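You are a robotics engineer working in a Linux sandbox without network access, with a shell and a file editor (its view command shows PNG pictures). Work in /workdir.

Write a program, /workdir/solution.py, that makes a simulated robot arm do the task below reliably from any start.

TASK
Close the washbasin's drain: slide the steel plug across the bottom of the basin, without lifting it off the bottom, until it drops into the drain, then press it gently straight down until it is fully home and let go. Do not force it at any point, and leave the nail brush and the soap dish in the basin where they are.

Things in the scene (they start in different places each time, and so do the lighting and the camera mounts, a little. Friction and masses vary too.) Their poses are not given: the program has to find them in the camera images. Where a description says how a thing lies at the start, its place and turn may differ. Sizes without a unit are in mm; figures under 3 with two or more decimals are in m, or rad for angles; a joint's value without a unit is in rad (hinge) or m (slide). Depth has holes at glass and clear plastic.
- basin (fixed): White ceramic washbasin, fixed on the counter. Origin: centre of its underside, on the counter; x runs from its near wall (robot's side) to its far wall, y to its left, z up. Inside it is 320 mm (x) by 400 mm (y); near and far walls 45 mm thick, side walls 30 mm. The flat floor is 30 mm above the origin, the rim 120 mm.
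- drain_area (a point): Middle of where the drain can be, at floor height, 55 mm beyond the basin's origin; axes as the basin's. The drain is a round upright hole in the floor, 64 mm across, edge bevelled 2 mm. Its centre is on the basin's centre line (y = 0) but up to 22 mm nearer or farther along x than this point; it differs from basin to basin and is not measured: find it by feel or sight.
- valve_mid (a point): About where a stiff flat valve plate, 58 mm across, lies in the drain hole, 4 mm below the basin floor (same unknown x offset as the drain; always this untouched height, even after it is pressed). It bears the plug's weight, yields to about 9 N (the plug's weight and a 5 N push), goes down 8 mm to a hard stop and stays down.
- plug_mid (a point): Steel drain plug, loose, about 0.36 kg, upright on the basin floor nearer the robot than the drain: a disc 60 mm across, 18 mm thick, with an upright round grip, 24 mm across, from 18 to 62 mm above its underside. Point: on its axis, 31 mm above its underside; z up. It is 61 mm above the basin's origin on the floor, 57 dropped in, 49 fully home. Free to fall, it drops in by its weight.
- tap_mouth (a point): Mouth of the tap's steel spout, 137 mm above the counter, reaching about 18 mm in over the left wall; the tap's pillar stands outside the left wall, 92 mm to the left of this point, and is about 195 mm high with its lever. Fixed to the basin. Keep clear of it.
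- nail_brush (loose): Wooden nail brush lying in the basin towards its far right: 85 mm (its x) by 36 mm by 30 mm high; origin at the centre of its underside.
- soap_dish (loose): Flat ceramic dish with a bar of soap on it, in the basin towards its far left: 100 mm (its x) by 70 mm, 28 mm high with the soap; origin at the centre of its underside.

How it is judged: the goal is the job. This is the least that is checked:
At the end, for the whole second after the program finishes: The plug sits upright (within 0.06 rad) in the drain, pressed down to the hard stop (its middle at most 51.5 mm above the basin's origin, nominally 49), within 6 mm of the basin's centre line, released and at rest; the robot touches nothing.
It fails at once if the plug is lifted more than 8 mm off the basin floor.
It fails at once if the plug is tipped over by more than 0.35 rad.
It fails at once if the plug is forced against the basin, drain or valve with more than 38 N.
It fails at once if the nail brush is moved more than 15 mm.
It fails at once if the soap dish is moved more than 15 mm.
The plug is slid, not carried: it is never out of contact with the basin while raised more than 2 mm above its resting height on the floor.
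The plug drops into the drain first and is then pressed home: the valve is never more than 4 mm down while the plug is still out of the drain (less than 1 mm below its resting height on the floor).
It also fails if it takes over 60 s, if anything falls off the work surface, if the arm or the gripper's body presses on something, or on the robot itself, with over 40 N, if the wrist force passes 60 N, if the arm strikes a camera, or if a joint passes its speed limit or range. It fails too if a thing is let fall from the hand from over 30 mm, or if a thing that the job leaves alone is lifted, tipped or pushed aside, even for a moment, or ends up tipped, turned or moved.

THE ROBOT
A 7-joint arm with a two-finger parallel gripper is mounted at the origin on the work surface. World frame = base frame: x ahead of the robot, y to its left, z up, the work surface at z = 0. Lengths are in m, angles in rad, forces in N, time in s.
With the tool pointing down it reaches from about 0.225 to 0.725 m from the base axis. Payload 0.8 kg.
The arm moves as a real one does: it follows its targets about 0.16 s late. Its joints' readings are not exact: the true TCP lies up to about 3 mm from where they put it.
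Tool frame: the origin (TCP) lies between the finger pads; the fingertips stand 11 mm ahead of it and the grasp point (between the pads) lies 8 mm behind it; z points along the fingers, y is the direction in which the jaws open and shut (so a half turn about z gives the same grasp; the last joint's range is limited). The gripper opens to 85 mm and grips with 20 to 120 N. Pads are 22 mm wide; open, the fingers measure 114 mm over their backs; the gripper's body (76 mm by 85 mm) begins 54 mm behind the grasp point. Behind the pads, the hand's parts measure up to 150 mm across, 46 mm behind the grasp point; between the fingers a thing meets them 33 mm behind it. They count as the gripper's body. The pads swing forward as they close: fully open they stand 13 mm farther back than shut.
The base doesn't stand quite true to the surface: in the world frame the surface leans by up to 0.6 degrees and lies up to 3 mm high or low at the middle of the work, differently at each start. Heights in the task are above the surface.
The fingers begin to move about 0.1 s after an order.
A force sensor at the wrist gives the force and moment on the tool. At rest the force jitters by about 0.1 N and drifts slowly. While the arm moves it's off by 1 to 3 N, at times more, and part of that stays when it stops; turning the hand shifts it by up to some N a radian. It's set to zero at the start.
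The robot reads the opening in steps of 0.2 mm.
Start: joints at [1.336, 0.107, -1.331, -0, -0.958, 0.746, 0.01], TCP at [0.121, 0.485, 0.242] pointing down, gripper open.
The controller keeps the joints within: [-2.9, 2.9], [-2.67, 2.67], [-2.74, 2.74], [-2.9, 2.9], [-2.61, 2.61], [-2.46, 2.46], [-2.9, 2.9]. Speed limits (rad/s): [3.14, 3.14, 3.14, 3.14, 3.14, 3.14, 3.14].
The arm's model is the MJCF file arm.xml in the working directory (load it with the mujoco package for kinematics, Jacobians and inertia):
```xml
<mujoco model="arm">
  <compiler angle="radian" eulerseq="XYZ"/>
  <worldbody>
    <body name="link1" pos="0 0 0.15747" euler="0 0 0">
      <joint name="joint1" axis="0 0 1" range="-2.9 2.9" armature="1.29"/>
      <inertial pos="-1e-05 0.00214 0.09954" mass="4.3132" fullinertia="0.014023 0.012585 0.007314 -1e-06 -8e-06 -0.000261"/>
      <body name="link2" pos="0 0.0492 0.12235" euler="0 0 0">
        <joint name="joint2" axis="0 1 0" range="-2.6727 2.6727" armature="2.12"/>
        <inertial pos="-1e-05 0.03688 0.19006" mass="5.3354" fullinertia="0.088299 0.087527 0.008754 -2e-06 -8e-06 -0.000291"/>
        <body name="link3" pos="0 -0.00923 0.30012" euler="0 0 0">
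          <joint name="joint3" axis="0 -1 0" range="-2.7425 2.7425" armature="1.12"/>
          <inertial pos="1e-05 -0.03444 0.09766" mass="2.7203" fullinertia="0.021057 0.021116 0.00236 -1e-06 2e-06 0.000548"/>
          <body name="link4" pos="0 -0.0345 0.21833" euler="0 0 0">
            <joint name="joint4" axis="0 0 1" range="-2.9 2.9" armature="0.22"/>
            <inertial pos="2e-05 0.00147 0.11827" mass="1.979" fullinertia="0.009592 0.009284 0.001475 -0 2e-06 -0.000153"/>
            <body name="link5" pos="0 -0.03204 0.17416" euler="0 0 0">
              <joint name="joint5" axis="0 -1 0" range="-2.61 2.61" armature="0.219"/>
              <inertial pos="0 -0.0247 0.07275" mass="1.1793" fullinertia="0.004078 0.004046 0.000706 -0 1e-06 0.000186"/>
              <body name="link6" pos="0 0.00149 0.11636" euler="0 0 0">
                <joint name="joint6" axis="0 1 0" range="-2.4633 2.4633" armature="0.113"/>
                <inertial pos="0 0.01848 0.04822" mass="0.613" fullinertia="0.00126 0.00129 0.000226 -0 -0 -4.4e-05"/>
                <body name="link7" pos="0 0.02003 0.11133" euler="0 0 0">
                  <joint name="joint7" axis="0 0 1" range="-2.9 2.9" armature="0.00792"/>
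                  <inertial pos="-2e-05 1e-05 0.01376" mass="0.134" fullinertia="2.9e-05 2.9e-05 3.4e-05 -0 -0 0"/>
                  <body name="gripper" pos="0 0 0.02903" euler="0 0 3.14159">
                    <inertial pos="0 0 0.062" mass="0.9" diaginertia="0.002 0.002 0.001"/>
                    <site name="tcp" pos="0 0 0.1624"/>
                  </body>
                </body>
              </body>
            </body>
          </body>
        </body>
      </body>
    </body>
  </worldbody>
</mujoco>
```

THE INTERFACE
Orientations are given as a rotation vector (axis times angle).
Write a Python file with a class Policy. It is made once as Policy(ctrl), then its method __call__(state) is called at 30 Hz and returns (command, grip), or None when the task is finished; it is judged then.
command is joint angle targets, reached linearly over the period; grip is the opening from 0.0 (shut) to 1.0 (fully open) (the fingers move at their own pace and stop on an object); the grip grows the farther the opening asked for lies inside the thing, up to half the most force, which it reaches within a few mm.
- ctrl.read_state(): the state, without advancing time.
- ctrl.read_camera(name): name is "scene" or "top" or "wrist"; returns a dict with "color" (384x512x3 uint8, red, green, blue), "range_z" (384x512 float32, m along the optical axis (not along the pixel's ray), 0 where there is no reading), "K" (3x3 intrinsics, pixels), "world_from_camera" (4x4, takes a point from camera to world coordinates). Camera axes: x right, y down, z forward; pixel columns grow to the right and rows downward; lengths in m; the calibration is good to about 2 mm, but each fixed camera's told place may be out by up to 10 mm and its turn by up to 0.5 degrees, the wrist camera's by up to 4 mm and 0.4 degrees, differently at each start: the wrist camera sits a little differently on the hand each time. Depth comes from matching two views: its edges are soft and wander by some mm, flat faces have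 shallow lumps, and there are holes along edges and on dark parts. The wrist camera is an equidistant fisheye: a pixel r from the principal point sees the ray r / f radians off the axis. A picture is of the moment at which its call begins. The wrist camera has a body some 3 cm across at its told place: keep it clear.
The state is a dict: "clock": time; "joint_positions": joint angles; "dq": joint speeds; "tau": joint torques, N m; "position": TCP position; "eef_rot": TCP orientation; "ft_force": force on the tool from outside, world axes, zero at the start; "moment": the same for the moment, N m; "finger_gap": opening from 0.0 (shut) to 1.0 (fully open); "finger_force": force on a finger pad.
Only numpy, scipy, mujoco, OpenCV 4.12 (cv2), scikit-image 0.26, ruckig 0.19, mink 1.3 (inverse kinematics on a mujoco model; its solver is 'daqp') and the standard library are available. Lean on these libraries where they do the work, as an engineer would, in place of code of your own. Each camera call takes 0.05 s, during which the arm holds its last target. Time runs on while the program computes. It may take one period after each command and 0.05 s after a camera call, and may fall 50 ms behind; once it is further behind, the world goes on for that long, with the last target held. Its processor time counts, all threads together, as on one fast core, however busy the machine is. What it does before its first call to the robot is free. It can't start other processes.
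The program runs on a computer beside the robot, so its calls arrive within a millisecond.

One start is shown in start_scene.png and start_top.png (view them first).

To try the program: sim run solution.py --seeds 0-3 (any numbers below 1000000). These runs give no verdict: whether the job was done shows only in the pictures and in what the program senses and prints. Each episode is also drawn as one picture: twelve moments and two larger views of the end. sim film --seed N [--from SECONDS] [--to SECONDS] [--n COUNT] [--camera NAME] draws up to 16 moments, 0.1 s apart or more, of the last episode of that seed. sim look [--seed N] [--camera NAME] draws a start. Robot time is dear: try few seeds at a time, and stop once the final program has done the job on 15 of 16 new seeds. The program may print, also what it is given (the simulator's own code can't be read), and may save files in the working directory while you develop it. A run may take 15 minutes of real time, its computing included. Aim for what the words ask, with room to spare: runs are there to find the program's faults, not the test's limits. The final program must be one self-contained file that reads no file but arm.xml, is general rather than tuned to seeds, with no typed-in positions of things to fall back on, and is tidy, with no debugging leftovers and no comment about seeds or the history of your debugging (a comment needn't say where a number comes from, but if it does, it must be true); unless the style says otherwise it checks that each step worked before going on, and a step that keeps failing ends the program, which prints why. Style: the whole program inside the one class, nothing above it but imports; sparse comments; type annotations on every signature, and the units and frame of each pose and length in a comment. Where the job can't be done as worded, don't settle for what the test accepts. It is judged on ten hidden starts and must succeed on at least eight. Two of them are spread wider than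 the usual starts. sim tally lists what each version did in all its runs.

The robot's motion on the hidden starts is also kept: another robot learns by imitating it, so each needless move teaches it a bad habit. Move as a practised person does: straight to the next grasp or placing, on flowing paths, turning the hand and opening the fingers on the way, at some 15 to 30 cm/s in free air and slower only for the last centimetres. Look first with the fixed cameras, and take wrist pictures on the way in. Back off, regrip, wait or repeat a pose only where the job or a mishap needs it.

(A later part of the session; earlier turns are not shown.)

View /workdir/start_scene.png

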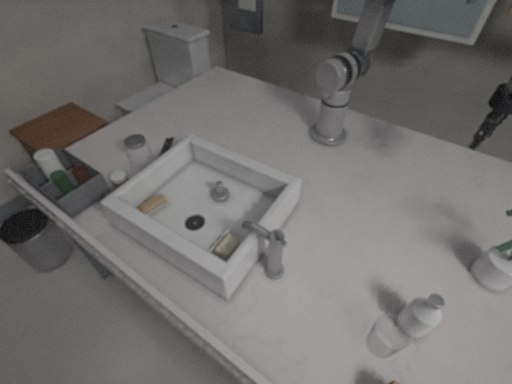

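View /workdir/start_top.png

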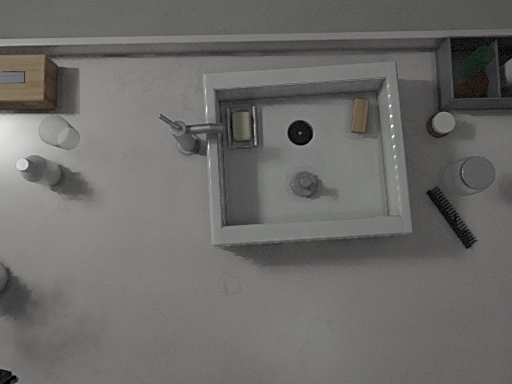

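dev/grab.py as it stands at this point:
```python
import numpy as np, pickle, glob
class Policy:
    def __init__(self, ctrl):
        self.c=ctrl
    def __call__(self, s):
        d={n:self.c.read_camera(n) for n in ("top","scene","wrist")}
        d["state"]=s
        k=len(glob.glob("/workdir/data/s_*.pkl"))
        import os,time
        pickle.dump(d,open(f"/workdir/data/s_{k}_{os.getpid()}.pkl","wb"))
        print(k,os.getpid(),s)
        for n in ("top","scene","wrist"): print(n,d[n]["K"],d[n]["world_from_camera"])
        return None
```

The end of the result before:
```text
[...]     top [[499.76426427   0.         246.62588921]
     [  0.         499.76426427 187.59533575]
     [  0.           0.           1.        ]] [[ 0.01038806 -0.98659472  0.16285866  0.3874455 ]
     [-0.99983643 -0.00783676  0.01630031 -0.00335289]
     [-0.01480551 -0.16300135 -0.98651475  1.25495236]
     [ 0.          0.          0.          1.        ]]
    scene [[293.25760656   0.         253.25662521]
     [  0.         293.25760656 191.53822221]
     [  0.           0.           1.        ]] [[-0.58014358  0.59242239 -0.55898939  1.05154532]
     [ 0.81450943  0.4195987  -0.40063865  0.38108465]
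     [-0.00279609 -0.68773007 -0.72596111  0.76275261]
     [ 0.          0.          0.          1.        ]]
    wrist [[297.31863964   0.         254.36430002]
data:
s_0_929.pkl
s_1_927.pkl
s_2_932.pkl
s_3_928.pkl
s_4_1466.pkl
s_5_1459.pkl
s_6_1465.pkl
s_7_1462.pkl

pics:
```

```bash
cd /workdir; cat > dev/view.py <<'E'
import pickle,glob,cv2,numpy as np
fs=sorted(glob.glob('data/s_*.pkl'))
D=[pickle.load(open(f,'rb')) for f in fs]
def cloud(c):
    K=c['K'];z=c['range_z'];v,u=np.mgrid[:384,:512]
    P=np.stack([(u-K[0,2])/K[0,0]*z,(v-K[1,2])/K[1,1]*z,z],-1)
    T=c['world_from_camera'];return P@T[:3,:3].T+T[:3,3]
rows=[]
for d in D:
    c=d['top'];P=cloud(c)
    h=cv2.applyColorMap(np.clip((P[...,2]+.02)/.16*255,0,255).astype(np.uint8),cv2.COLORMAP_TURBO);h[c['range_z']==0]=0
    rows.append(np.hstack([c['color'][...,::-1],h]))
cv2.imwrite('pics/a.png',np.vstack([np.hstack(rows[i:i+2]) for i in range(0,8,2)]))
cv2.imwrite('pics/b.png',np.hstack([D[0]['wrist']['color'][...,::-1],D[0]['scene']['color'][...,::-1]]))
E
python dev/view.py
```

View /workdir/pics/a.png

View /workdir/pics/b.png

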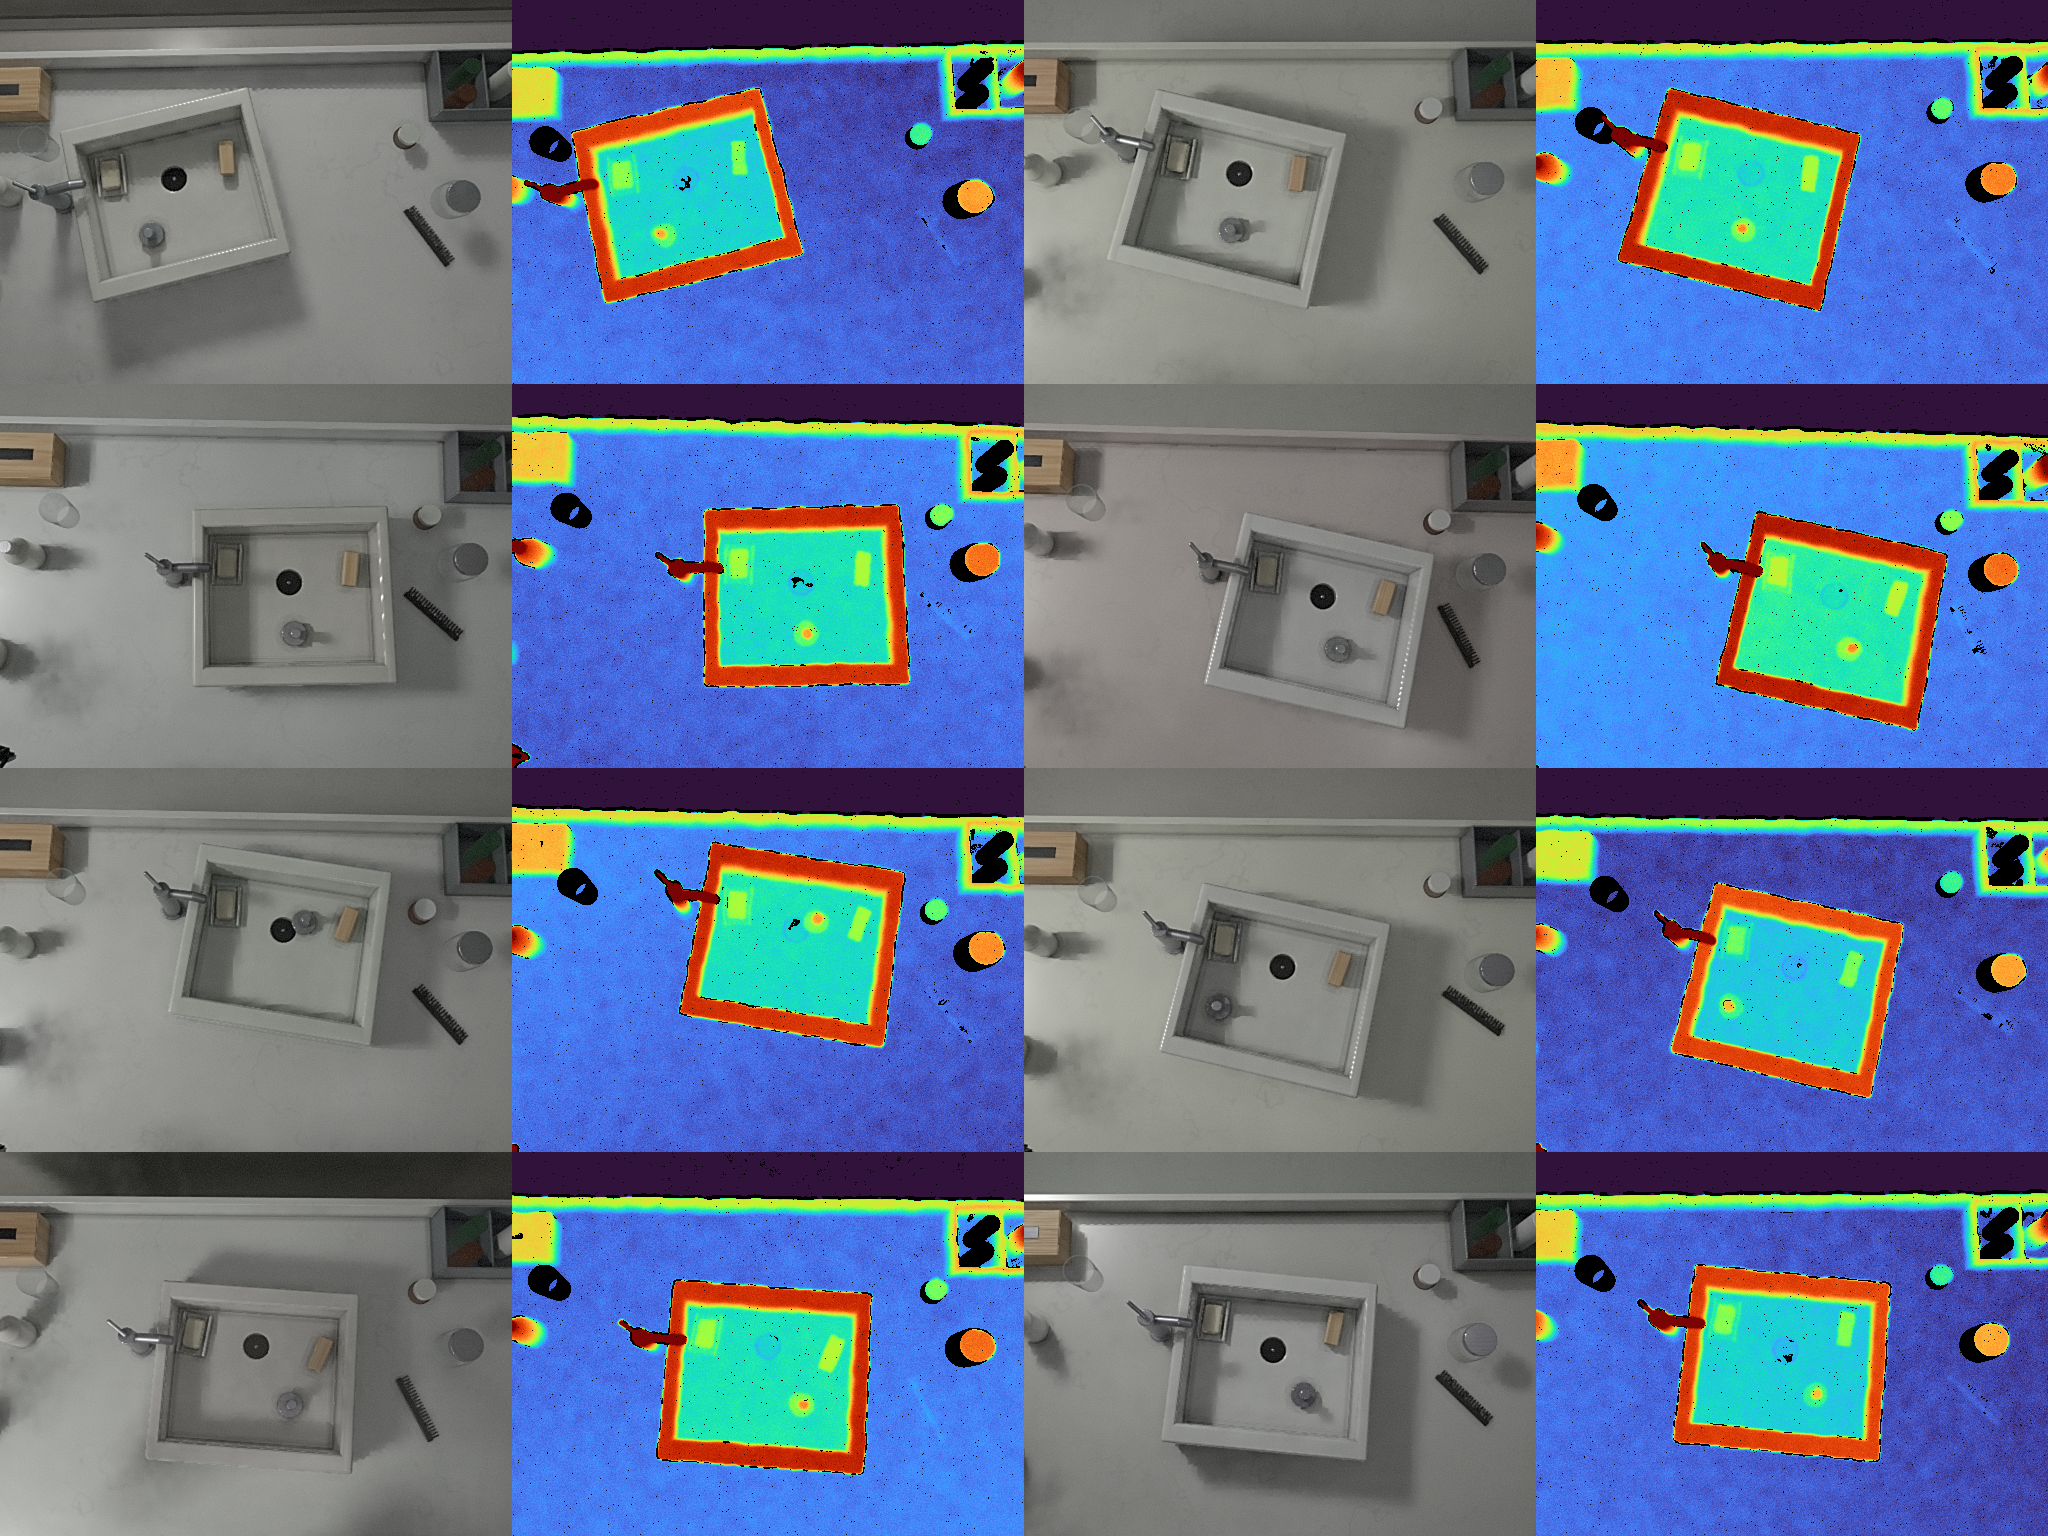

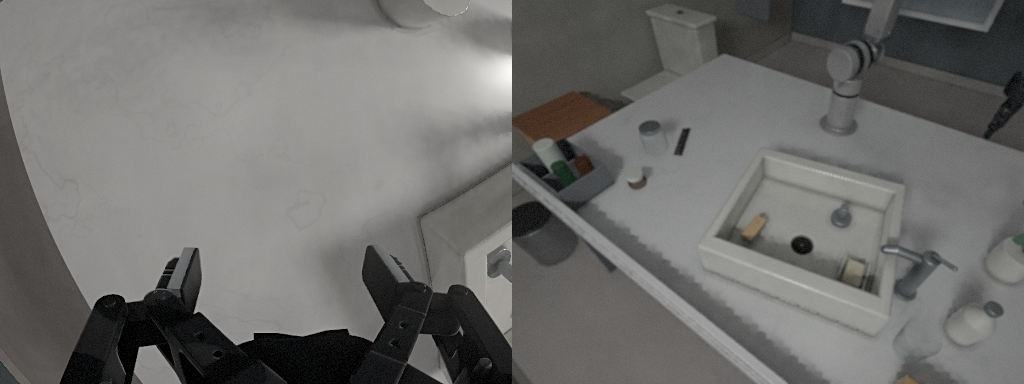

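```bash
cd /workdir; sim look --seed 8 --camera top; ls pics; time (for s in $(seq 9 43); do sim look --seed $s --camera top >/dev/null; done); ls pics | head -50
```

```text
picture: /workdir/pics/look_1.png
a.png
b.png
look_1.png
a.png
b.png
look_1.png
look_10.png
look_11.png
look_12.png
look_13.png
look_14.png
look_15.png
look_16.png
look_17.png
look_18.png
look_19.png
look_2.png
look_20.png
look_21.png
look_22.png
look_23.png
look_24.png
look_25.png
look_26.png
look_27.png
look_28.png
look_29.png
look_3.png
look_30.png
look_31.png
look_32.png
look_33.png
look_34.png
look_35.png
look_36.png
look_4.png
look_5.png
look_6.png
look_7.png
look_8.png
look_9.png

real	1m1.494s
user	0m0.951s
sys	0m0.263s
```

```bash
cd /workdir; python -c "
import cv2,numpy as np
I=[cv2.imread(f'pics/look_{i}.png') for i in range(1,37)]
print(I[0].shape)
I=[cv2.resize(i,(512,384))[40:330,40:460] for i in I]
I=[cv2.resize(i,None,fx=.8,fy=.8,interpolation=cv2.INTER_AREA) for i in I]
for k,i in enumerate(I): cv2.putText(i,str(k+8),(5,20),0,.7,(0,255,255),2)
cv2.imwrite('pics/a.png',np.vstack([np.hstack(I[i:i+6]) for i in range(0,36,6)]))"
```

View /workdir/pics/a.png

```text
(384, 512, 3)
```

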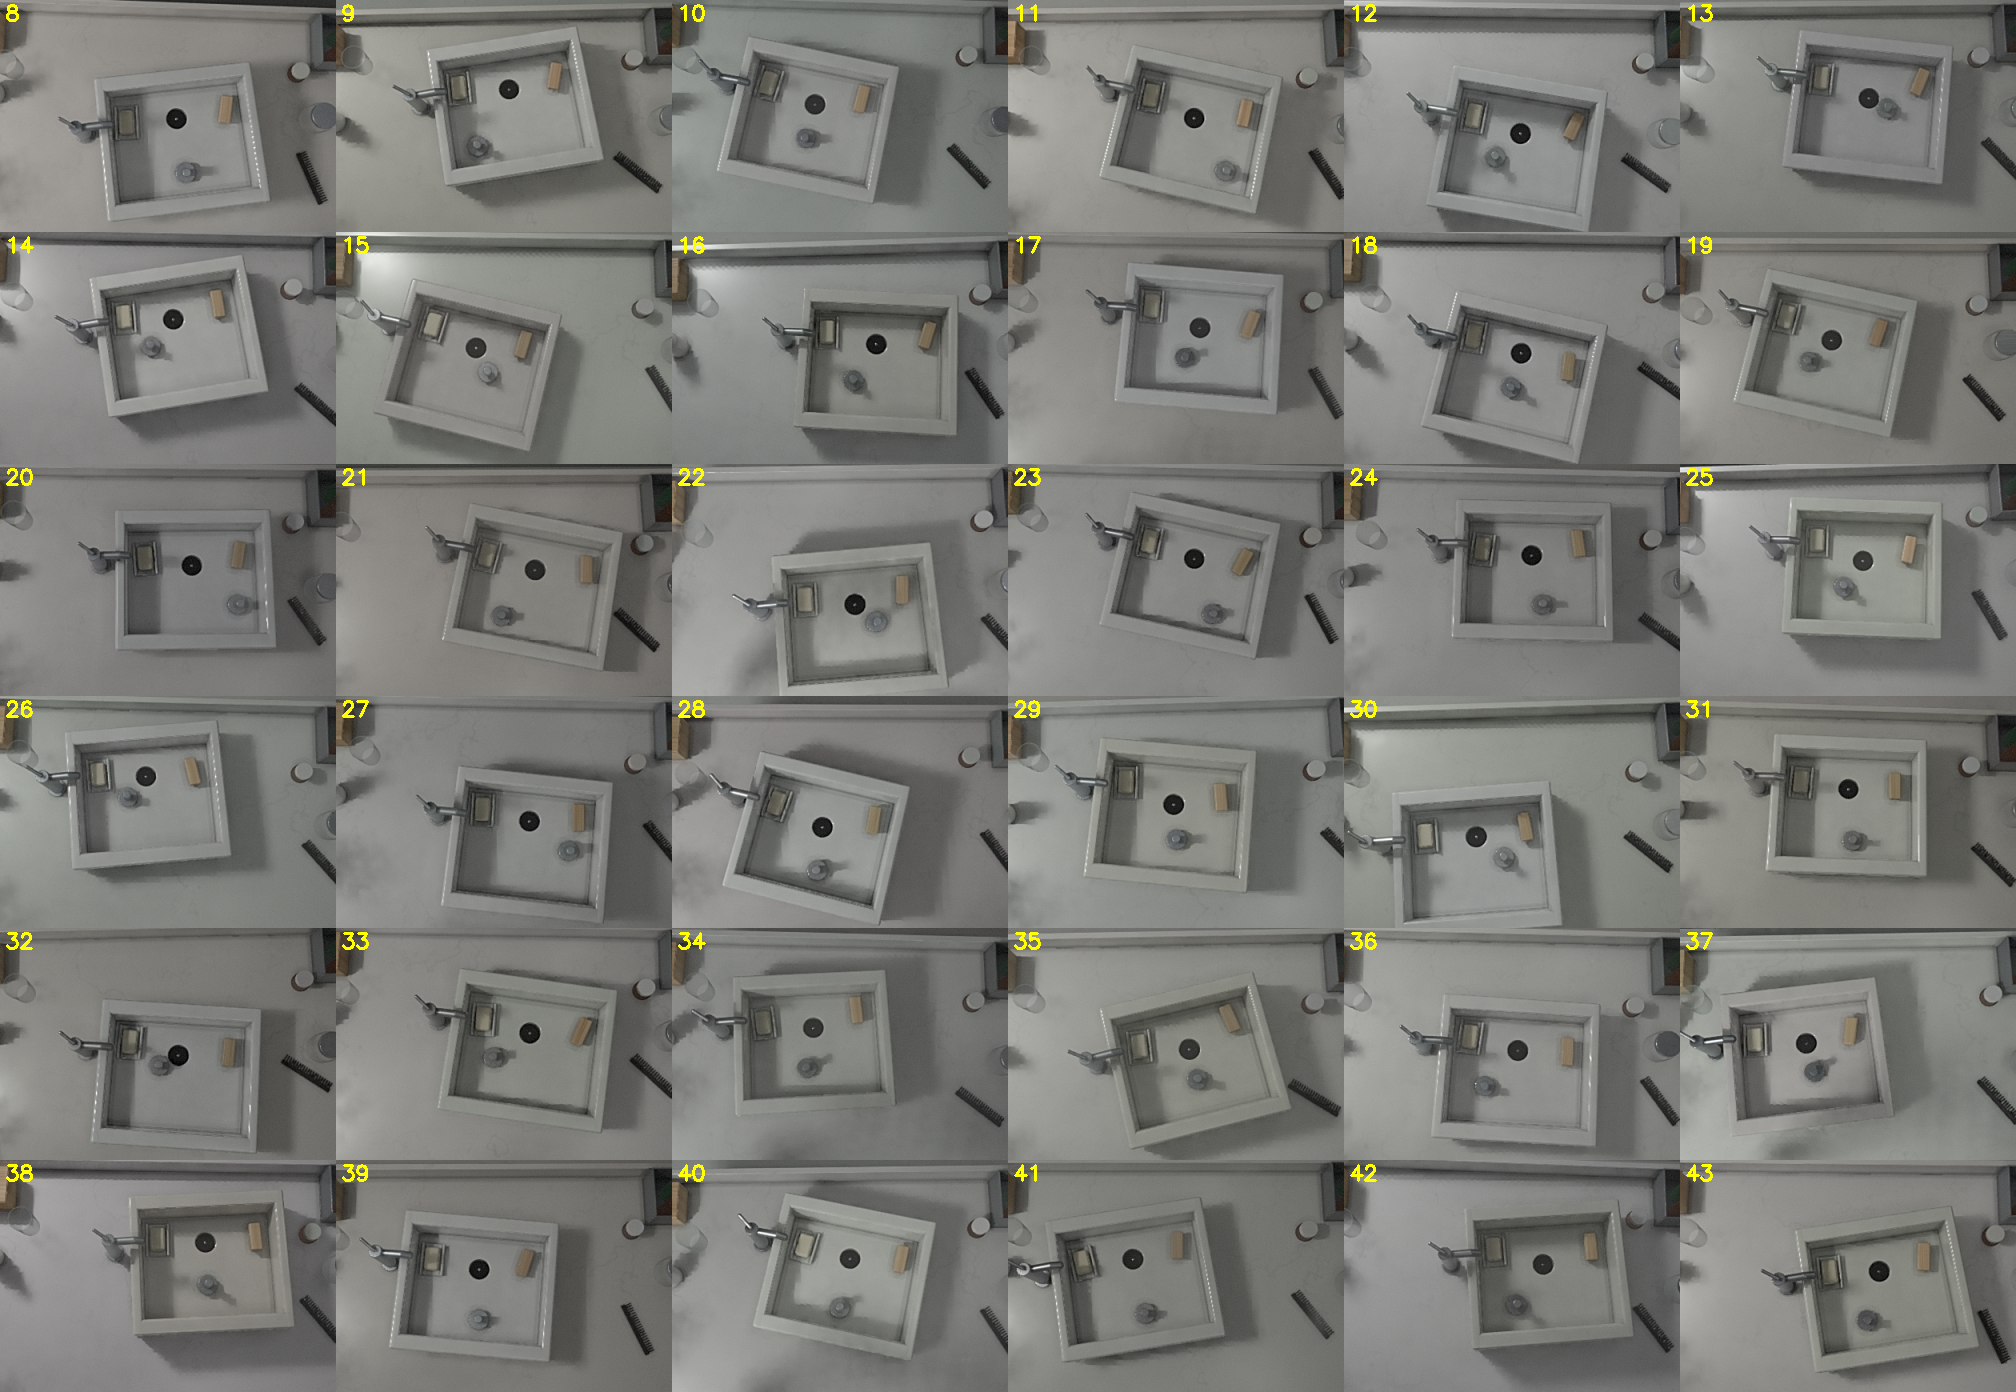

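```bash
cd /workdir; rm pics/look_*; sim run dev/grab.py --seeds 9,11,20,27,32,33,30,13 | grep -E "^seed|clock" | cut -c1-30
cat > dev/top.py <<'E'
import pickle,glob,cv2,numpy as np,time
from scipy import ndimage
def cloud(c):
    K=c['K'];z=c['range_z'];v,u=np.mgrid[:384,:512]
    P=np.stack([(u-K[0,2])/K[0,0]*z,(v-K[1,2])/K[1,1]*z,z],-1)
    T=c['world_from_camera'];return P@T[:3,:3].T+T[:3,3]
def plane(P,tol=(.01,.005,.003)):
    A=np.c_[P[:,:2],np.ones(len(P))];co=np.array([0,0,np.median(P[:,2])])
    for t in tol:
        k=abs(A@co-P[:,2])<t;co=np.linalg.lstsq(A[k],P[k,2],rcond=None)[0]
    return co
out=[]
for f in sorted(glob.glob('data/s_*.pkl'),key=lambda s:int(s.split('_')[1])):
    c=pickle.load(open(f,'rb'))['top'];P=cloud(c);ok=c['range_z']>0
    tb=plane(P[ok&(abs(P[...,2])<.03)][::20],(.02,.008,.004))
    h=P[...,2]-P[...,:2]@tb[:2]-tb[2]
    m=cv2.morphologyEx((ok&(abs(h-.12)<.012)).astype(np.uint8),cv2.MORPH_CLOSE,np.ones((3,3)))
    m=cv2.morphologyEx(m,cv2.MORPH_OPEN,np.ones((5,5)))
    n,l,st,_=cv2.connectedComponentsWithStats(m);k=1+np.argmax(st[1:,4])
    R=P[(l==k)&ok&(abs(h-.12)<.012)]
    (cx,cy),(w,hh),a=cv2.minAreaRect(R[:,:2].astype(np.float32))
    a=np.radians(a if w<hh else a+90);a=(a+np.pi/2)%np.pi-np.pi/2
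    Rm=np.array([[np.cos(a),-np.sin(a)],[np.sin(a),np.cos(a)]])
    L=(P[...,:2]-[cx,cy])@Rm
    ins=ok&(abs(L[...,0])<.15)&(abs(L[...,1])<.19)
    fl=plane(P[ins]);hf=P[...,2]-P[...,:2]@fl[:2]-fl[2]
    ins=ok&(abs(L[...,0])<.135)&(abs(L[...,1])<.17)
    m=(ins&(hf>.042)&(hf<.075)).astype(np.uint8)
    n,l,st,_=cv2.connectedComponentsWithStats(m)
    k=1+np.argmax(st[1:,4])
    print(f[7:],np.round([cx,cy,min(w,hh),max(w,hh),a],3),'tb',np.round(tb,3),'fl',round(fl@[cx,cy,1],4),st[1:,4],np.round(L[l==k].mean(0),3),hf[l==k].max().round(3))
    g=c['color'].mean(2); 
    dk=ok&(abs(L[...,0]-.055)<.06)&(abs(L[...,1])<.04); th=.5*np.percentile(g[dk],80)
    print('    drain',L[dk&(g<th)].mean(0).round(3),(dk&(g<th)).sum(), 'tap h',h[ok&(abs(L[...,0])<.2)&(L[...,1]>.15)&(L[...,1]<.35)].max().round(3), L[ok&(h>.135)&(abs(L[...,0])<.2)&(L[...,1]>.15)&(L[...,1]<.22)].mean(0).round(3),h[ok&(h>.135)&(abs(L[...,0])<.2)&(L[...,1]>.15)&(L[...,1]<.22)].max().round(3))
E
python dev/top.py
```

```text
seed 9: ran (1.45 s)
    11 4031 {'clock': 0.0, 'jo
seed 11: ran (1.45 s)
    10 4032 {'clock': 0.0, 'jo
seed 20: ran (1.45 s)
    9 4033 {'clock': 0.0, 'joi
seed 27: ran (1.45 s)
    8 4034 {'clock': 0.0, 'joi
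seed 32: ran (1.45 s)
    15 4563 {'clock': 0.0, 'jo
seed 33: ran (1.45 s)
    12 4565 {'clock': 0.0, 'jo
seed 30: ran (1.45 s)
    13 4569 {'clock': 0.0, 'jo
seed 13: ran (1.45 s)
    14 4571 {'clock': 0.0, 'jo
0_929.pkl [0.565 0.182 0.411 0.457 0.23 ] tb [-0.011  0.006  0.003] fl 0.0275 [83] [-0.079  0.08 ] 0.068
    drain [ 0.049 -0.001] 423 tap h 0.196 [0.06  0.201] 0.172
1_927.pkl [ 0.562  0.086  0.409  0.46  -0.25 ] tb [-0.002  0.007  0.005] fl 0.0342 [75] [-0.07  -0.018] 0.069
    drain [0.068 0.001] 495 tap h 0.198 [0.058 0.202] 0.173
2_932.pkl [ 0.508 -0.091  0.409  0.458  0.039] tb [ 0.008 -0.003 -0.003] fl 0.0317 [79] [-0.091 -0.005] 0.067
    drain [0.036 0.001] 417 tap h 0.19 [0.057 0.204] 0.173
3_928.pkl [ 0.476 -0.127  0.409  0.458 -0.208] tb [0.005 0.008 0.006] fl 0.037 [79] [-0.059 -0.056] 0.066
    drain [0.059 0.003] 479 tap h 0.189 [0.058 0.204] 0.171
4_1466.pkl [ 0.609 -0.064  0.408  0.46  -0.136] tb [ 0.012  0.008 -0.005] fl 0.0316 [93] [ 0.069 -0.046] 0.067
    drain [0.044 0.001] 415 tap h 0.191 [0.057 0.204] 0.172
5_1459.pkl [ 0.506  0.001  0.407  0.462 -0.221] tb [-0.008  0.001 -0.002] fl 0.0238 [90] [-0.074  0.127] 0.067
    drain [0.06  0.001] 473 tap h 0.188 [0.059 0.203] 0.172
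6_1465.pkl [ 0.501 -0.027  0.406  0.458 -0.06 ] tb [-0.006 -0.003  0.007] fl 0.0336 [76] [-0.062 -0.091] 0.068
    drain [ 0.075 -0.001] 483 tap h 0.194 [0.06  0.202] 0.17
7_1462.pkl [ 0.519 -0.009  0.409  0.458 -0.109] tb [-0.002  0.009 -0.003] fl 0.026 [76] [-0.068 -0.082] 0.064
    drain [0.037 0.003] 442 tap h 0.193 [0.059 0.203] 0.172
8_4034.pkl [ 0.475 -0.07   0.409  0.455 -0.086] tb [ 0.006 -0.002  0.001] fl 0.0338 [78] [-0.005 -0.124] 0.068
    drain [ 0.075 -0.   ] 475 tap h 0.188 [0.06  0.203] 0.172
9_4033.pkl [ 0.575 -0.104  0.407  0.459  0.016] tb [ 0.003 -0.014  0.006] fl 0.0389 [89] [-0.074 -0.133] 0.066
    drain [ 0.047 -0.001] 381 tap h 0.194 [0.059 0.204] 0.17
10_4032.pkl [ 0.543 -0.041  0.408  0.458 -0.235] tb [-0.001 -0.005 -0.002] fl 0.0274 [82] [-0.1   -0.125] 0.065
    drain [0.04  0.002] 430 tap h 0.191 [0.057 0.204] 0.171
11_4031.pkl [ 0.631 -0.033  0.409  0.458  0.132] tb [-0.005 -0.004  0.003] fl 0.029 [83] [-0.101  0.122] 0.067
    drain [ 0.065 -0.   ] 447 tap h 0.189 [0.059 0.205] 0.17
12_4565.pkl [ 0.548 -0.064  0.407  0.459 -0.128] tb [-0.009 -0.004  0.01 ] fl 0.0348 [82] [-0.034  0.097] 0.065
    drain [ 0.059 -0.003] 295 tap h 0.19 [0.059 0.203] 0.17
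13_4569.pkl [0.458 0.095 0.409 0.461 0.049] tb [ 0.005 -0.006 -0.014] fl 0.0173 [80] [-0.004 -0.08 ] 0.067
    drain [ 0.069 -0.   ] 496 tap h 0.194 [0.058 0.203] 0.173
14_4571.pkl [ 0.617 -0.059  0.406  0.459 -0.12 ] tb [0.004 0.006 0.005] fl 0.0365 [73] [ 0.009 -0.057] 0.068
    drain [0.037 0.001] 468 tap h 0.189 [0.059 0.203] 0.171
15_4563.pkl [ 0.473 -0.021  0.409  0.459 -0.086] tb [0.003 0.005 0.002] fl 0.0336 [84] [0.027 0.057] 0.065
    drain [0.058 0.004] 484 tap h 0.193 [0.061 0.204] 0.172
```

```bash
cd /workdir; cat > dev/probe.py <<'E'
import numpy as np, pickle, cv2, mujoco, mink, os
from scipy.spatial.transform import Rotation as Rot
def cloud(c):
    K=c['K'];z=c['range_z'];v,u=np.mgrid[:384,:512]
    P=np.stack([(u-K[0,2])/K[0,0]*z,(v-K[1,2])/K[1,1]*z,z],-1)
    T=c['world_from_camera'];return P@T[:3,:3].T+T[:3,3]
class Policy:
    def __init__(self, ctrl):
        self.c=ctrl
        self.m=mujoco.MjModel.from_xml_path('arm.xml');self.cf=mink.Configuration(self.m)
        self.t=mink.FrameTask('tcp','site',1.,.3);self.d=mink.DampingTask(self.m,np.array([1,1,1,5,1,1,1])*3e-3)
        self.g=self.run();self.log=[];self.pics=[]
    def __call__(self,s):
        self.s=s
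        r=next(self.g,None)
        if r is None:
            pickle.dump((self.log,self.pics),open(f'/workdir/data/p_{round(self.plug[0]*1000)}.pkl','wb'));return None
        self.log.append((s,r[0],self.p.copy()));return r
    def ik(self,p,yaw):
        self.p=p
        R=Rot.from_euler('xz',[np.pi,yaw]).as_matrix()
        self.t.set_target(mink.SE3.from_rotation_and_translation(mink.SO3.from_matrix(R),p))
        for _ in range(2): self.cf.integrate_inplace(mink.solve_ik(self.cf,[self.t,self.d],1.,'daqp'),1.)
        return self.cf.q.copy()
    def mv(self,a,b,ya,yb,T,g):
        n=int(T*30)
        for i in range(1,n+1):
            u=i/n;u=u**3*(10-15*u+6*u*u);yield self.ik(a+(b-a)*u,ya+(yb-ya)*u),g
    def run(self):
        c=self.c.read_camera('top');P=cloud(c)[::2,::2];ok=c['range_z'][::2,::2]>0;h=P[...,2]
        m=cv2.morphologyEx((ok&(abs(h-.12)<.02)).astype(np.uint8),cv2.MORPH_CLOSE,np.ones((3,3)))
        m=cv2.morphologyEx(m,cv2.MORPH_OPEN,np.ones((3,3)))
        n,l,st,_=cv2.connectedComponentsWithStats(m);k=1+np.argmax(st[1:,4])
        (cx,cy),(w,hh),a=cv2.minAreaRect(P[(l==k)&ok][:,:2].astype(np.float32))
        a=np.radians(a if w<hh else a+90);a=(a+np.pi/2)%np.pi-np.pi/2
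        Rm=np.array([[np.cos(a),-np.sin(a)],[np.sin(a),np.cos(a)]]);L=(P[...,:2]-[cx,cy])@Rm
        ins=ok&(abs(L[...,0])<.135)&(abs(L[...,1])<.16);fl=np.median(h[ins])
        self.plug=plug=np.median(P[ins&(h>fl+.045)],0);dr=np.array([cx,cy])+Rm@[.055,0]
        yaw=np.arctan2(*(dr-plug[:2])[::-1]);print(plug,dr,yaw)
        self.cf.update(self.s['joint_positions']);p0=self.s['position'];x=Rot.from_rotvec(self.s['eef_rot']).as_matrix()[:,0];y0=np.arctan2(x[1],x[0])
        p1=np.r_[plug[:2],.25];yield from self.mv(p0,p1,y0,yaw,2.8,.5)
        self.pics.append((self.s,self.c.read_camera('wrist')))
        p2=np.r_[plug[:2],.18];yield from self.mv(p1,p2,yaw,yaw,.5,.5)
        self.pics.append((self.s,self.c.read_camera('wrist')))
        p3=np.r_[plug[:2],.125];yield from self.mv(p2,p3,yaw,yaw,.5,.5)
        self.pics.append((self.s,self.c.read_camera('wrist')))
        yield from self.mv(p3,p3,yaw,yaw,1,.5)
        self.pics.append((self.s,self.c.read_camera('wrist')))
        p4=np.r_[dr,.125];yield from self.mv(p3,p4,yaw,yaw,1.5,.28)
        yield from self.mv(p4,p4,yaw,yaw,.6,.28)
        self.pics.append((self.s,self.c.read_camera('wrist')))
        p5=p4-[0,0,.008];yield from self.mv(p4,p5,yaw,yaw,1,.28)
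        yield from self.mv(p5,p5,yaw,yaw,.5,.28)
E
sim run dev/probe.py --seeds 0,8; ls data/p_* pics
```

```text
seed 0: ran (10.0 s)
  peaks (forces smoothed over 0.04 s; joint_speed as a share of its limit): {'wrist_N': 1.48, 'joint_speed': 0.27}
  printed:
    [0.48906159 0.08539848 0.09390676] [0.61728525 0.07345734] -0.09285956930410634
seed 8: ran (10.0 s)
  peaks (forces smoothed over 0.04 s; joint_speed as a share of its limit): {'wrist_N': 1.67, 'joint_speed': 0.4}
  printed:
    [ 0.41854672 -0.08331383  0.09823073] [ 0.57037243 -0.05713162] 0.17076951117235384
seed 0 drawn, picture: /workdir/pics/film_18_0.png
seed 8 drawn, picture: /workdir/pics/film_18_8.png
2 run
data/p_419.pkl
data/p_489.pkl

pics:
a.png
b.png
film_18_0.png
film_18_8.png
```

```bash
cd /workdir; cat > dev/v2.py <<'E'
import pickle,glob,cv2,numpy as np
np.set_printoptions(precision=4,suppress=True,linewidth=200)
def cloud(c):
    K=c['K'];z=c['range_z'];v,u=np.mgrid[:384,:512]
    x=(u-K[0,2])/K[0,0];y=(v-K[1,2])/K[1,1];r=np.hypot(x,y);s=np.tan(r)/r
    P=np.stack([x*s*z,y*s*z,z],-1)
    T=c['world_from_camera'];return P@T[:3,:3].T+T[:3,3]
rows=[]
for f in glob.glob('data/p_*'):
    log,pics=pickle.load(open(f,'rb'))
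    a=[];b=[]
    for s,c in pics[:3]+pics[4:]:
        P=cloud(c);h=cv2.applyColorMap(np.clip((P[...,2]-.01)/.1*255,0,255).astype(np.uint8),cv2.COLORMAP_TURBO);h[c['range_z']==0]=0
        a.append(c['color'][...,::-1]);b.append(h)
    rows+=[np.hstack(a),np.hstack(b)]
for i,(s,q,p) in enumerate(log):
    if i%5==0: print(round(s['clock'],2),(s['position']-p)*1000,(s['joint_positions']-q)*1000,s['ft_force'].round(1),round(s['finger_gap']*85,1))
cv2.imwrite('pics/a.png',np.vstack(rows))
E
python dev/v2.py
```

View /workdir/pics/a.png

```text
0.0 [-0.005   0.0093 -0.0002] [-1.0061 15.3697 16.4492  1.2768 -0.8913 15.1976 -0.8554] [0. 0. 0.] 84.9
0.22 [-1.4648  0.3799 -0.9326] [ 1.9543 10.4793  9.0061  1.388   0.5536  9.334  -1.6845] [-0.1 -0.5 -0.1] 77.3
0.38 [-5.6486  7.7628 -1.0944] [13.7239 21.3094 18.6596  1.6033  8.3571  8.6375 -4.3527] [-0.1  0.6  0.1] 53.9
0.55 [-10.636   18.519   -0.8454] [30.8321 45.7528 42.2143  0.8615 18.4537 15.719  -8.1459] [-0.4  1.2 -0.6] 42.5
0.72 [-16.5841  30.9536  -0.6102] [54.1621 72.7306 65.9974  0.4677 29.8717 22.8715 -9.5274] [-0.3  0.6 -0.4] 42.5
0.88 [-22.8681  43.685   -0.3163] [85.0868 95.267  82.5378  0.4535 40.4751 26.3883 -4.3771] [ 0.4  1.4 -0. ] 42.5
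1.05 [-28.3803  55.1151   0.1302] [123.8599 106.2915  86.5062   0.4256  47.3212  24.8339  11.3621] [0.9 0.7 0.6] 42.5
1.22 [-32.4597  64.0283   0.5671] [168.4421  99.2379  75.3794   0.3946  46.9688  18.8845  38.2388] [ 0.   0.6 -0.6] 42.5
1.38 [-34.7712  69.6268   0.8489] [210.7138  70.2544  50.4771   0.3064  36.2437  10.6997  69.0623] [ 0.6 -0.4 -0.1] 42.5
1.55 [-35.2797  71.4637   0.9039] [235.4279  23.404   17.0226   0.1857  15.6548   2.3677  90.5914] [0.  1.  0.5] 42.5
1.72 [-33.9706  69.328    0.8717] [230.046  -27.2626 -17.1477  -0.2044  -7.9813  -5.4464  90.6197] [-0.3  0.3 -0.7] 42.5
1.88 [-32.79    62.7012  -0.3604] [197.1236 -67.15   -48.03    -0.5085 -28.368  -13.4039  71.1419] [-0.6  1.8 -0.3] 42.5
2.05 [-28.3872  53.5082  -0.1032] [151.2463 -83.9164 -62.4381  -0.5993 -35.4528 -17.9562  45.0162] [-0.3  0.2 -1.6] 42.5
2.22 [-22.8898  41.6566  -0.0999] [105.4231 -80.136  -62.9288  -0.6367 -33.6602 -19.1691  23.3445] [0.3 0.4 0.6] 42.5
2.38 [-16.6768  28.5937  -0.1465] [ 65.9594 -62.9332 -51.7668  -0.6591 -26.2918 -16.7089  10.0392] [ 0.7  1.  -0.8] 42.5
2.55 [-10.5539  16.1086  -0.1505] [ 34.7794 -40.2417 -34.1633  -0.6669 -16.8713 -11.4192   3.7028] [-0.2  0.  -0.3] 42.5
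2.72 [-4.4373  6.3733  0.0194] [ 13.4861 -17.2619 -14.7232  -0.5621  -7.0735  -5.0471   1.1073] [-0.4  0.9 -0.1] 42.5
2.93 [-0.842   0.9297  1.3321] [ 2.1608 -2.7848  0.6445 -0.4019 -2.1225  1.555   0.2579] [-0.2  0.3 -0.2] 42.5
3.1 [ 0.7914  0.0271 29.5784] [  0.8936  -5.4382  61.6977  -0.5254 -16.2405  47.1877   0.1012] [-0.3 -0.2  1.2] 42.5
3.27 [ 1.2915 -0.1422 39.0443] [  0.5606 -12.7702  76.952   -0.3554 -25.2525  60.9893   0.0575] [-0.3  1.1 -0.3] 42.5
3.48 [-1.1582  0.3067  6.3556] [ 0.3751 -1.1708 13.7326 -0.1763 -6.4513 13.779   0.0574] [-0.6  0.9 -1.1] 42.5
3.65 [ 1.5234 -0.3594 24.2907] [  0.231  -14.2365  42.4799  -0.4303 -17.3369  34.7157   0.0205] [-0.   0.3  1.4] 42.5
3.82 [ 1.1709 -0.3156 30.4113] [  0.1225 -22.6467  49.4663  -0.3696 -25.2962  43.6676   0.0189] [0.6 0.2 0.1] 42.5
4.03 [-1.5252  0.1463  3.2883] [-0.1145 -2.0172  6.0856 -0.2209 -5.178   8.2273 -0.0014] [-0.6  1.  -0.4] 42.5
4.2 [ 0.4749 -0.2515  1.167 ] [-0.051  -0.7184  1.9707 -0.3495 -0.3448  1.1646 -0.0033] [-0.4  0.4 -0. ] 42.5
4.37 [ 0.3462 -0.219   0.6347] [-0.0496 -0.7011  0.7507 -0.3301 -0.0284  0.1894  0.0091] [-0.2  0.7 -0.1] 42.5
4.53 [ 0.146  -0.1964  0.2475] [-0.0714 -0.2719  0.2822 -0.3431  0.046   0.0312 -0.0124] [-0.2  0.7  0.2] 42.5
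4.7 [ 0.0831 -0.0179  0.0822] [-0.0756 -0.0738  0.108   0.0757  0.0659  0.0059 -0.0005] [-0.3  0.7  0.2] 42.5
4.87 [ 0.0564 -0.0264  0.0332] [-0.0881 -0.0172  0.0492  0.0555  0.0838 -0.0058  0.0088] [-0.3  0.5  0.3] 42.5
5.08 [-0.1022 -0.015  -0.0039] [-0.1597 -0.3422 -0.3268  0.0876 -0.0713 -0.0913 -0.0983] [-0.2  0.6  0.2] 42.5
5.25 [-4.4393 -0.7578 -0.2542] [ -3.6935 -12.1671 -11.7374   0.08    -4.7303  -3.833   -3.6439] [-0.3  0.7  0.3] 29.3
5.42 [-15.3144  -2.6159  -1.4417] [-12.045  -39.767  -40.418    0.0189 -15.6427 -13.225  -11.2159] [-0.9  0.1 -0.3] 23.8
5.58 [-25.1661  -4.5392  -0.4471] [-18.7536 -70.77   -69.8029  -0.0007 -26.178  -24.277  -18.1866] [-0.9  0.1 -0.1] 23.8
5.75 [-33.022   -5.8357  -0.7083] [-21.8871 -91.765  -95.3331   0.0189 -33.2275 -35.1135 -21.6963] [-1.   0.1 -0.5] 23.8
5.92 [-35.0569  -6.167   -1.3014] [ -20.6729  -96.0506 -106.2432    0.0625  -34.0784  -41.651   -20.7087] [-0.4  0.1  0.7] 23.8
6.08 [-30.5338  -5.3018  -2.1512] [-16.1467 -82.0408 -96.9816   0.1089 -29.0329 -40.3861 -16.3921] [-0.6 -0.1 -0. ] 23.8
6.25 [-20.9191  -3.4979  -3.0513] [-10.0631 -53.5522 -68.6687   0.1382 -19.5525 -30.2703 -10.4832] [-0.4  0.6  0.3] 23.8
6.42 [-9.8326 -1.4501 -3.7343] [ -4.25   -20.5028 -32.0547   0.1395  -8.6921 -15.1628  -4.7375] [0.3 0.2 0.1] 23.8
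6.58 [-2.5424 -0.2617 -2.1156] [-0.9359 -2.5053 -7.3633  0.11   -2.076  -3.7255 -1.1274] [ 0.2  0.7 -0.1] 23.8
6.75 [-0.5702 -0.0554 -0.3926] [-0.2645 -0.4221 -1.2763  0.1153 -0.6044 -0.5463 -0.218 ] [-0.2  0.5 -0.1] 23.8
6.92 [-0.2107 -0.0302  0.0087] [-0.141  -0.4024 -0.4407  0.0821 -0.2413 -0.0586 -0.039 ] [-0.3  0.5  0.1] 23.8
7.08 [-0.0679 -0.0118  0.1369] [-0.0875 -0.4049 -0.1859  0.0836 -0.1159  0.0078 -0.0069] [-0.3  0.6 -0.2] 23.8
7.3 [-0.0459  0.018   0.1503] [-0.0324 -0.1665  0.1437  0.0839 -0.1489  0.2529 -0.0177] [ 0.1  0.6 -0.4] 23.8
7.47 [-0.0421  0.0378  1.2058] [ 0.0097 -0.8363  1.7151  0.0734 -0.9144  1.849  -0.0046] [-0.2  0.7 -0.1] 23.8
7.63 [0.2372 0.011  2.9856] [ 0.0057 -1.6894  4.615   0.0761 -1.594   4.6602 -0.0089] [-0.3  0.5 -0.2] 23.8
7.8 [ 0.9976 -0.078   3.9041] [-0.0124 -2.2575  5.909   0.0523 -1.653   4.2592 -0.0225] [0.  0.6 0.7] 23.8
7.97 [0.1049 0.0165 2.1329] [-0.0042 -1.285   3.2637  0.0738 -1.5129  3.1097 -0.0015] [-0.2  0.4  0.2] 23.8
8.13 [0.0655 0.0188 0.8474] [-0.0104 -0.4951  1.3076  0.0797 -0.5364  1.2586  0.0033] [-0.4  0.4  0.2] 23.8
8.3 [0.035  0.0263 0.1943] [-0.0009 -0.0956  0.3197  0.0778 -0.0985  0.281   0.0081] [ 0.1  0.5 -0. ] 23.8
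8.47 [0.0645 0.0303 0.1202] [ 0.0027 -0.0997  0.1385  0.0899  0.0021  0.0547 -0.0058] [-0.1  0.3  0.2] 23.8
8.63 [0.0353 0.032  0.0733] [ 0.0094 -0.0962  0.0384  0.0772  0.017   0.0232 -0.0027] [-0.1  0.6  0.4] 23.8
```

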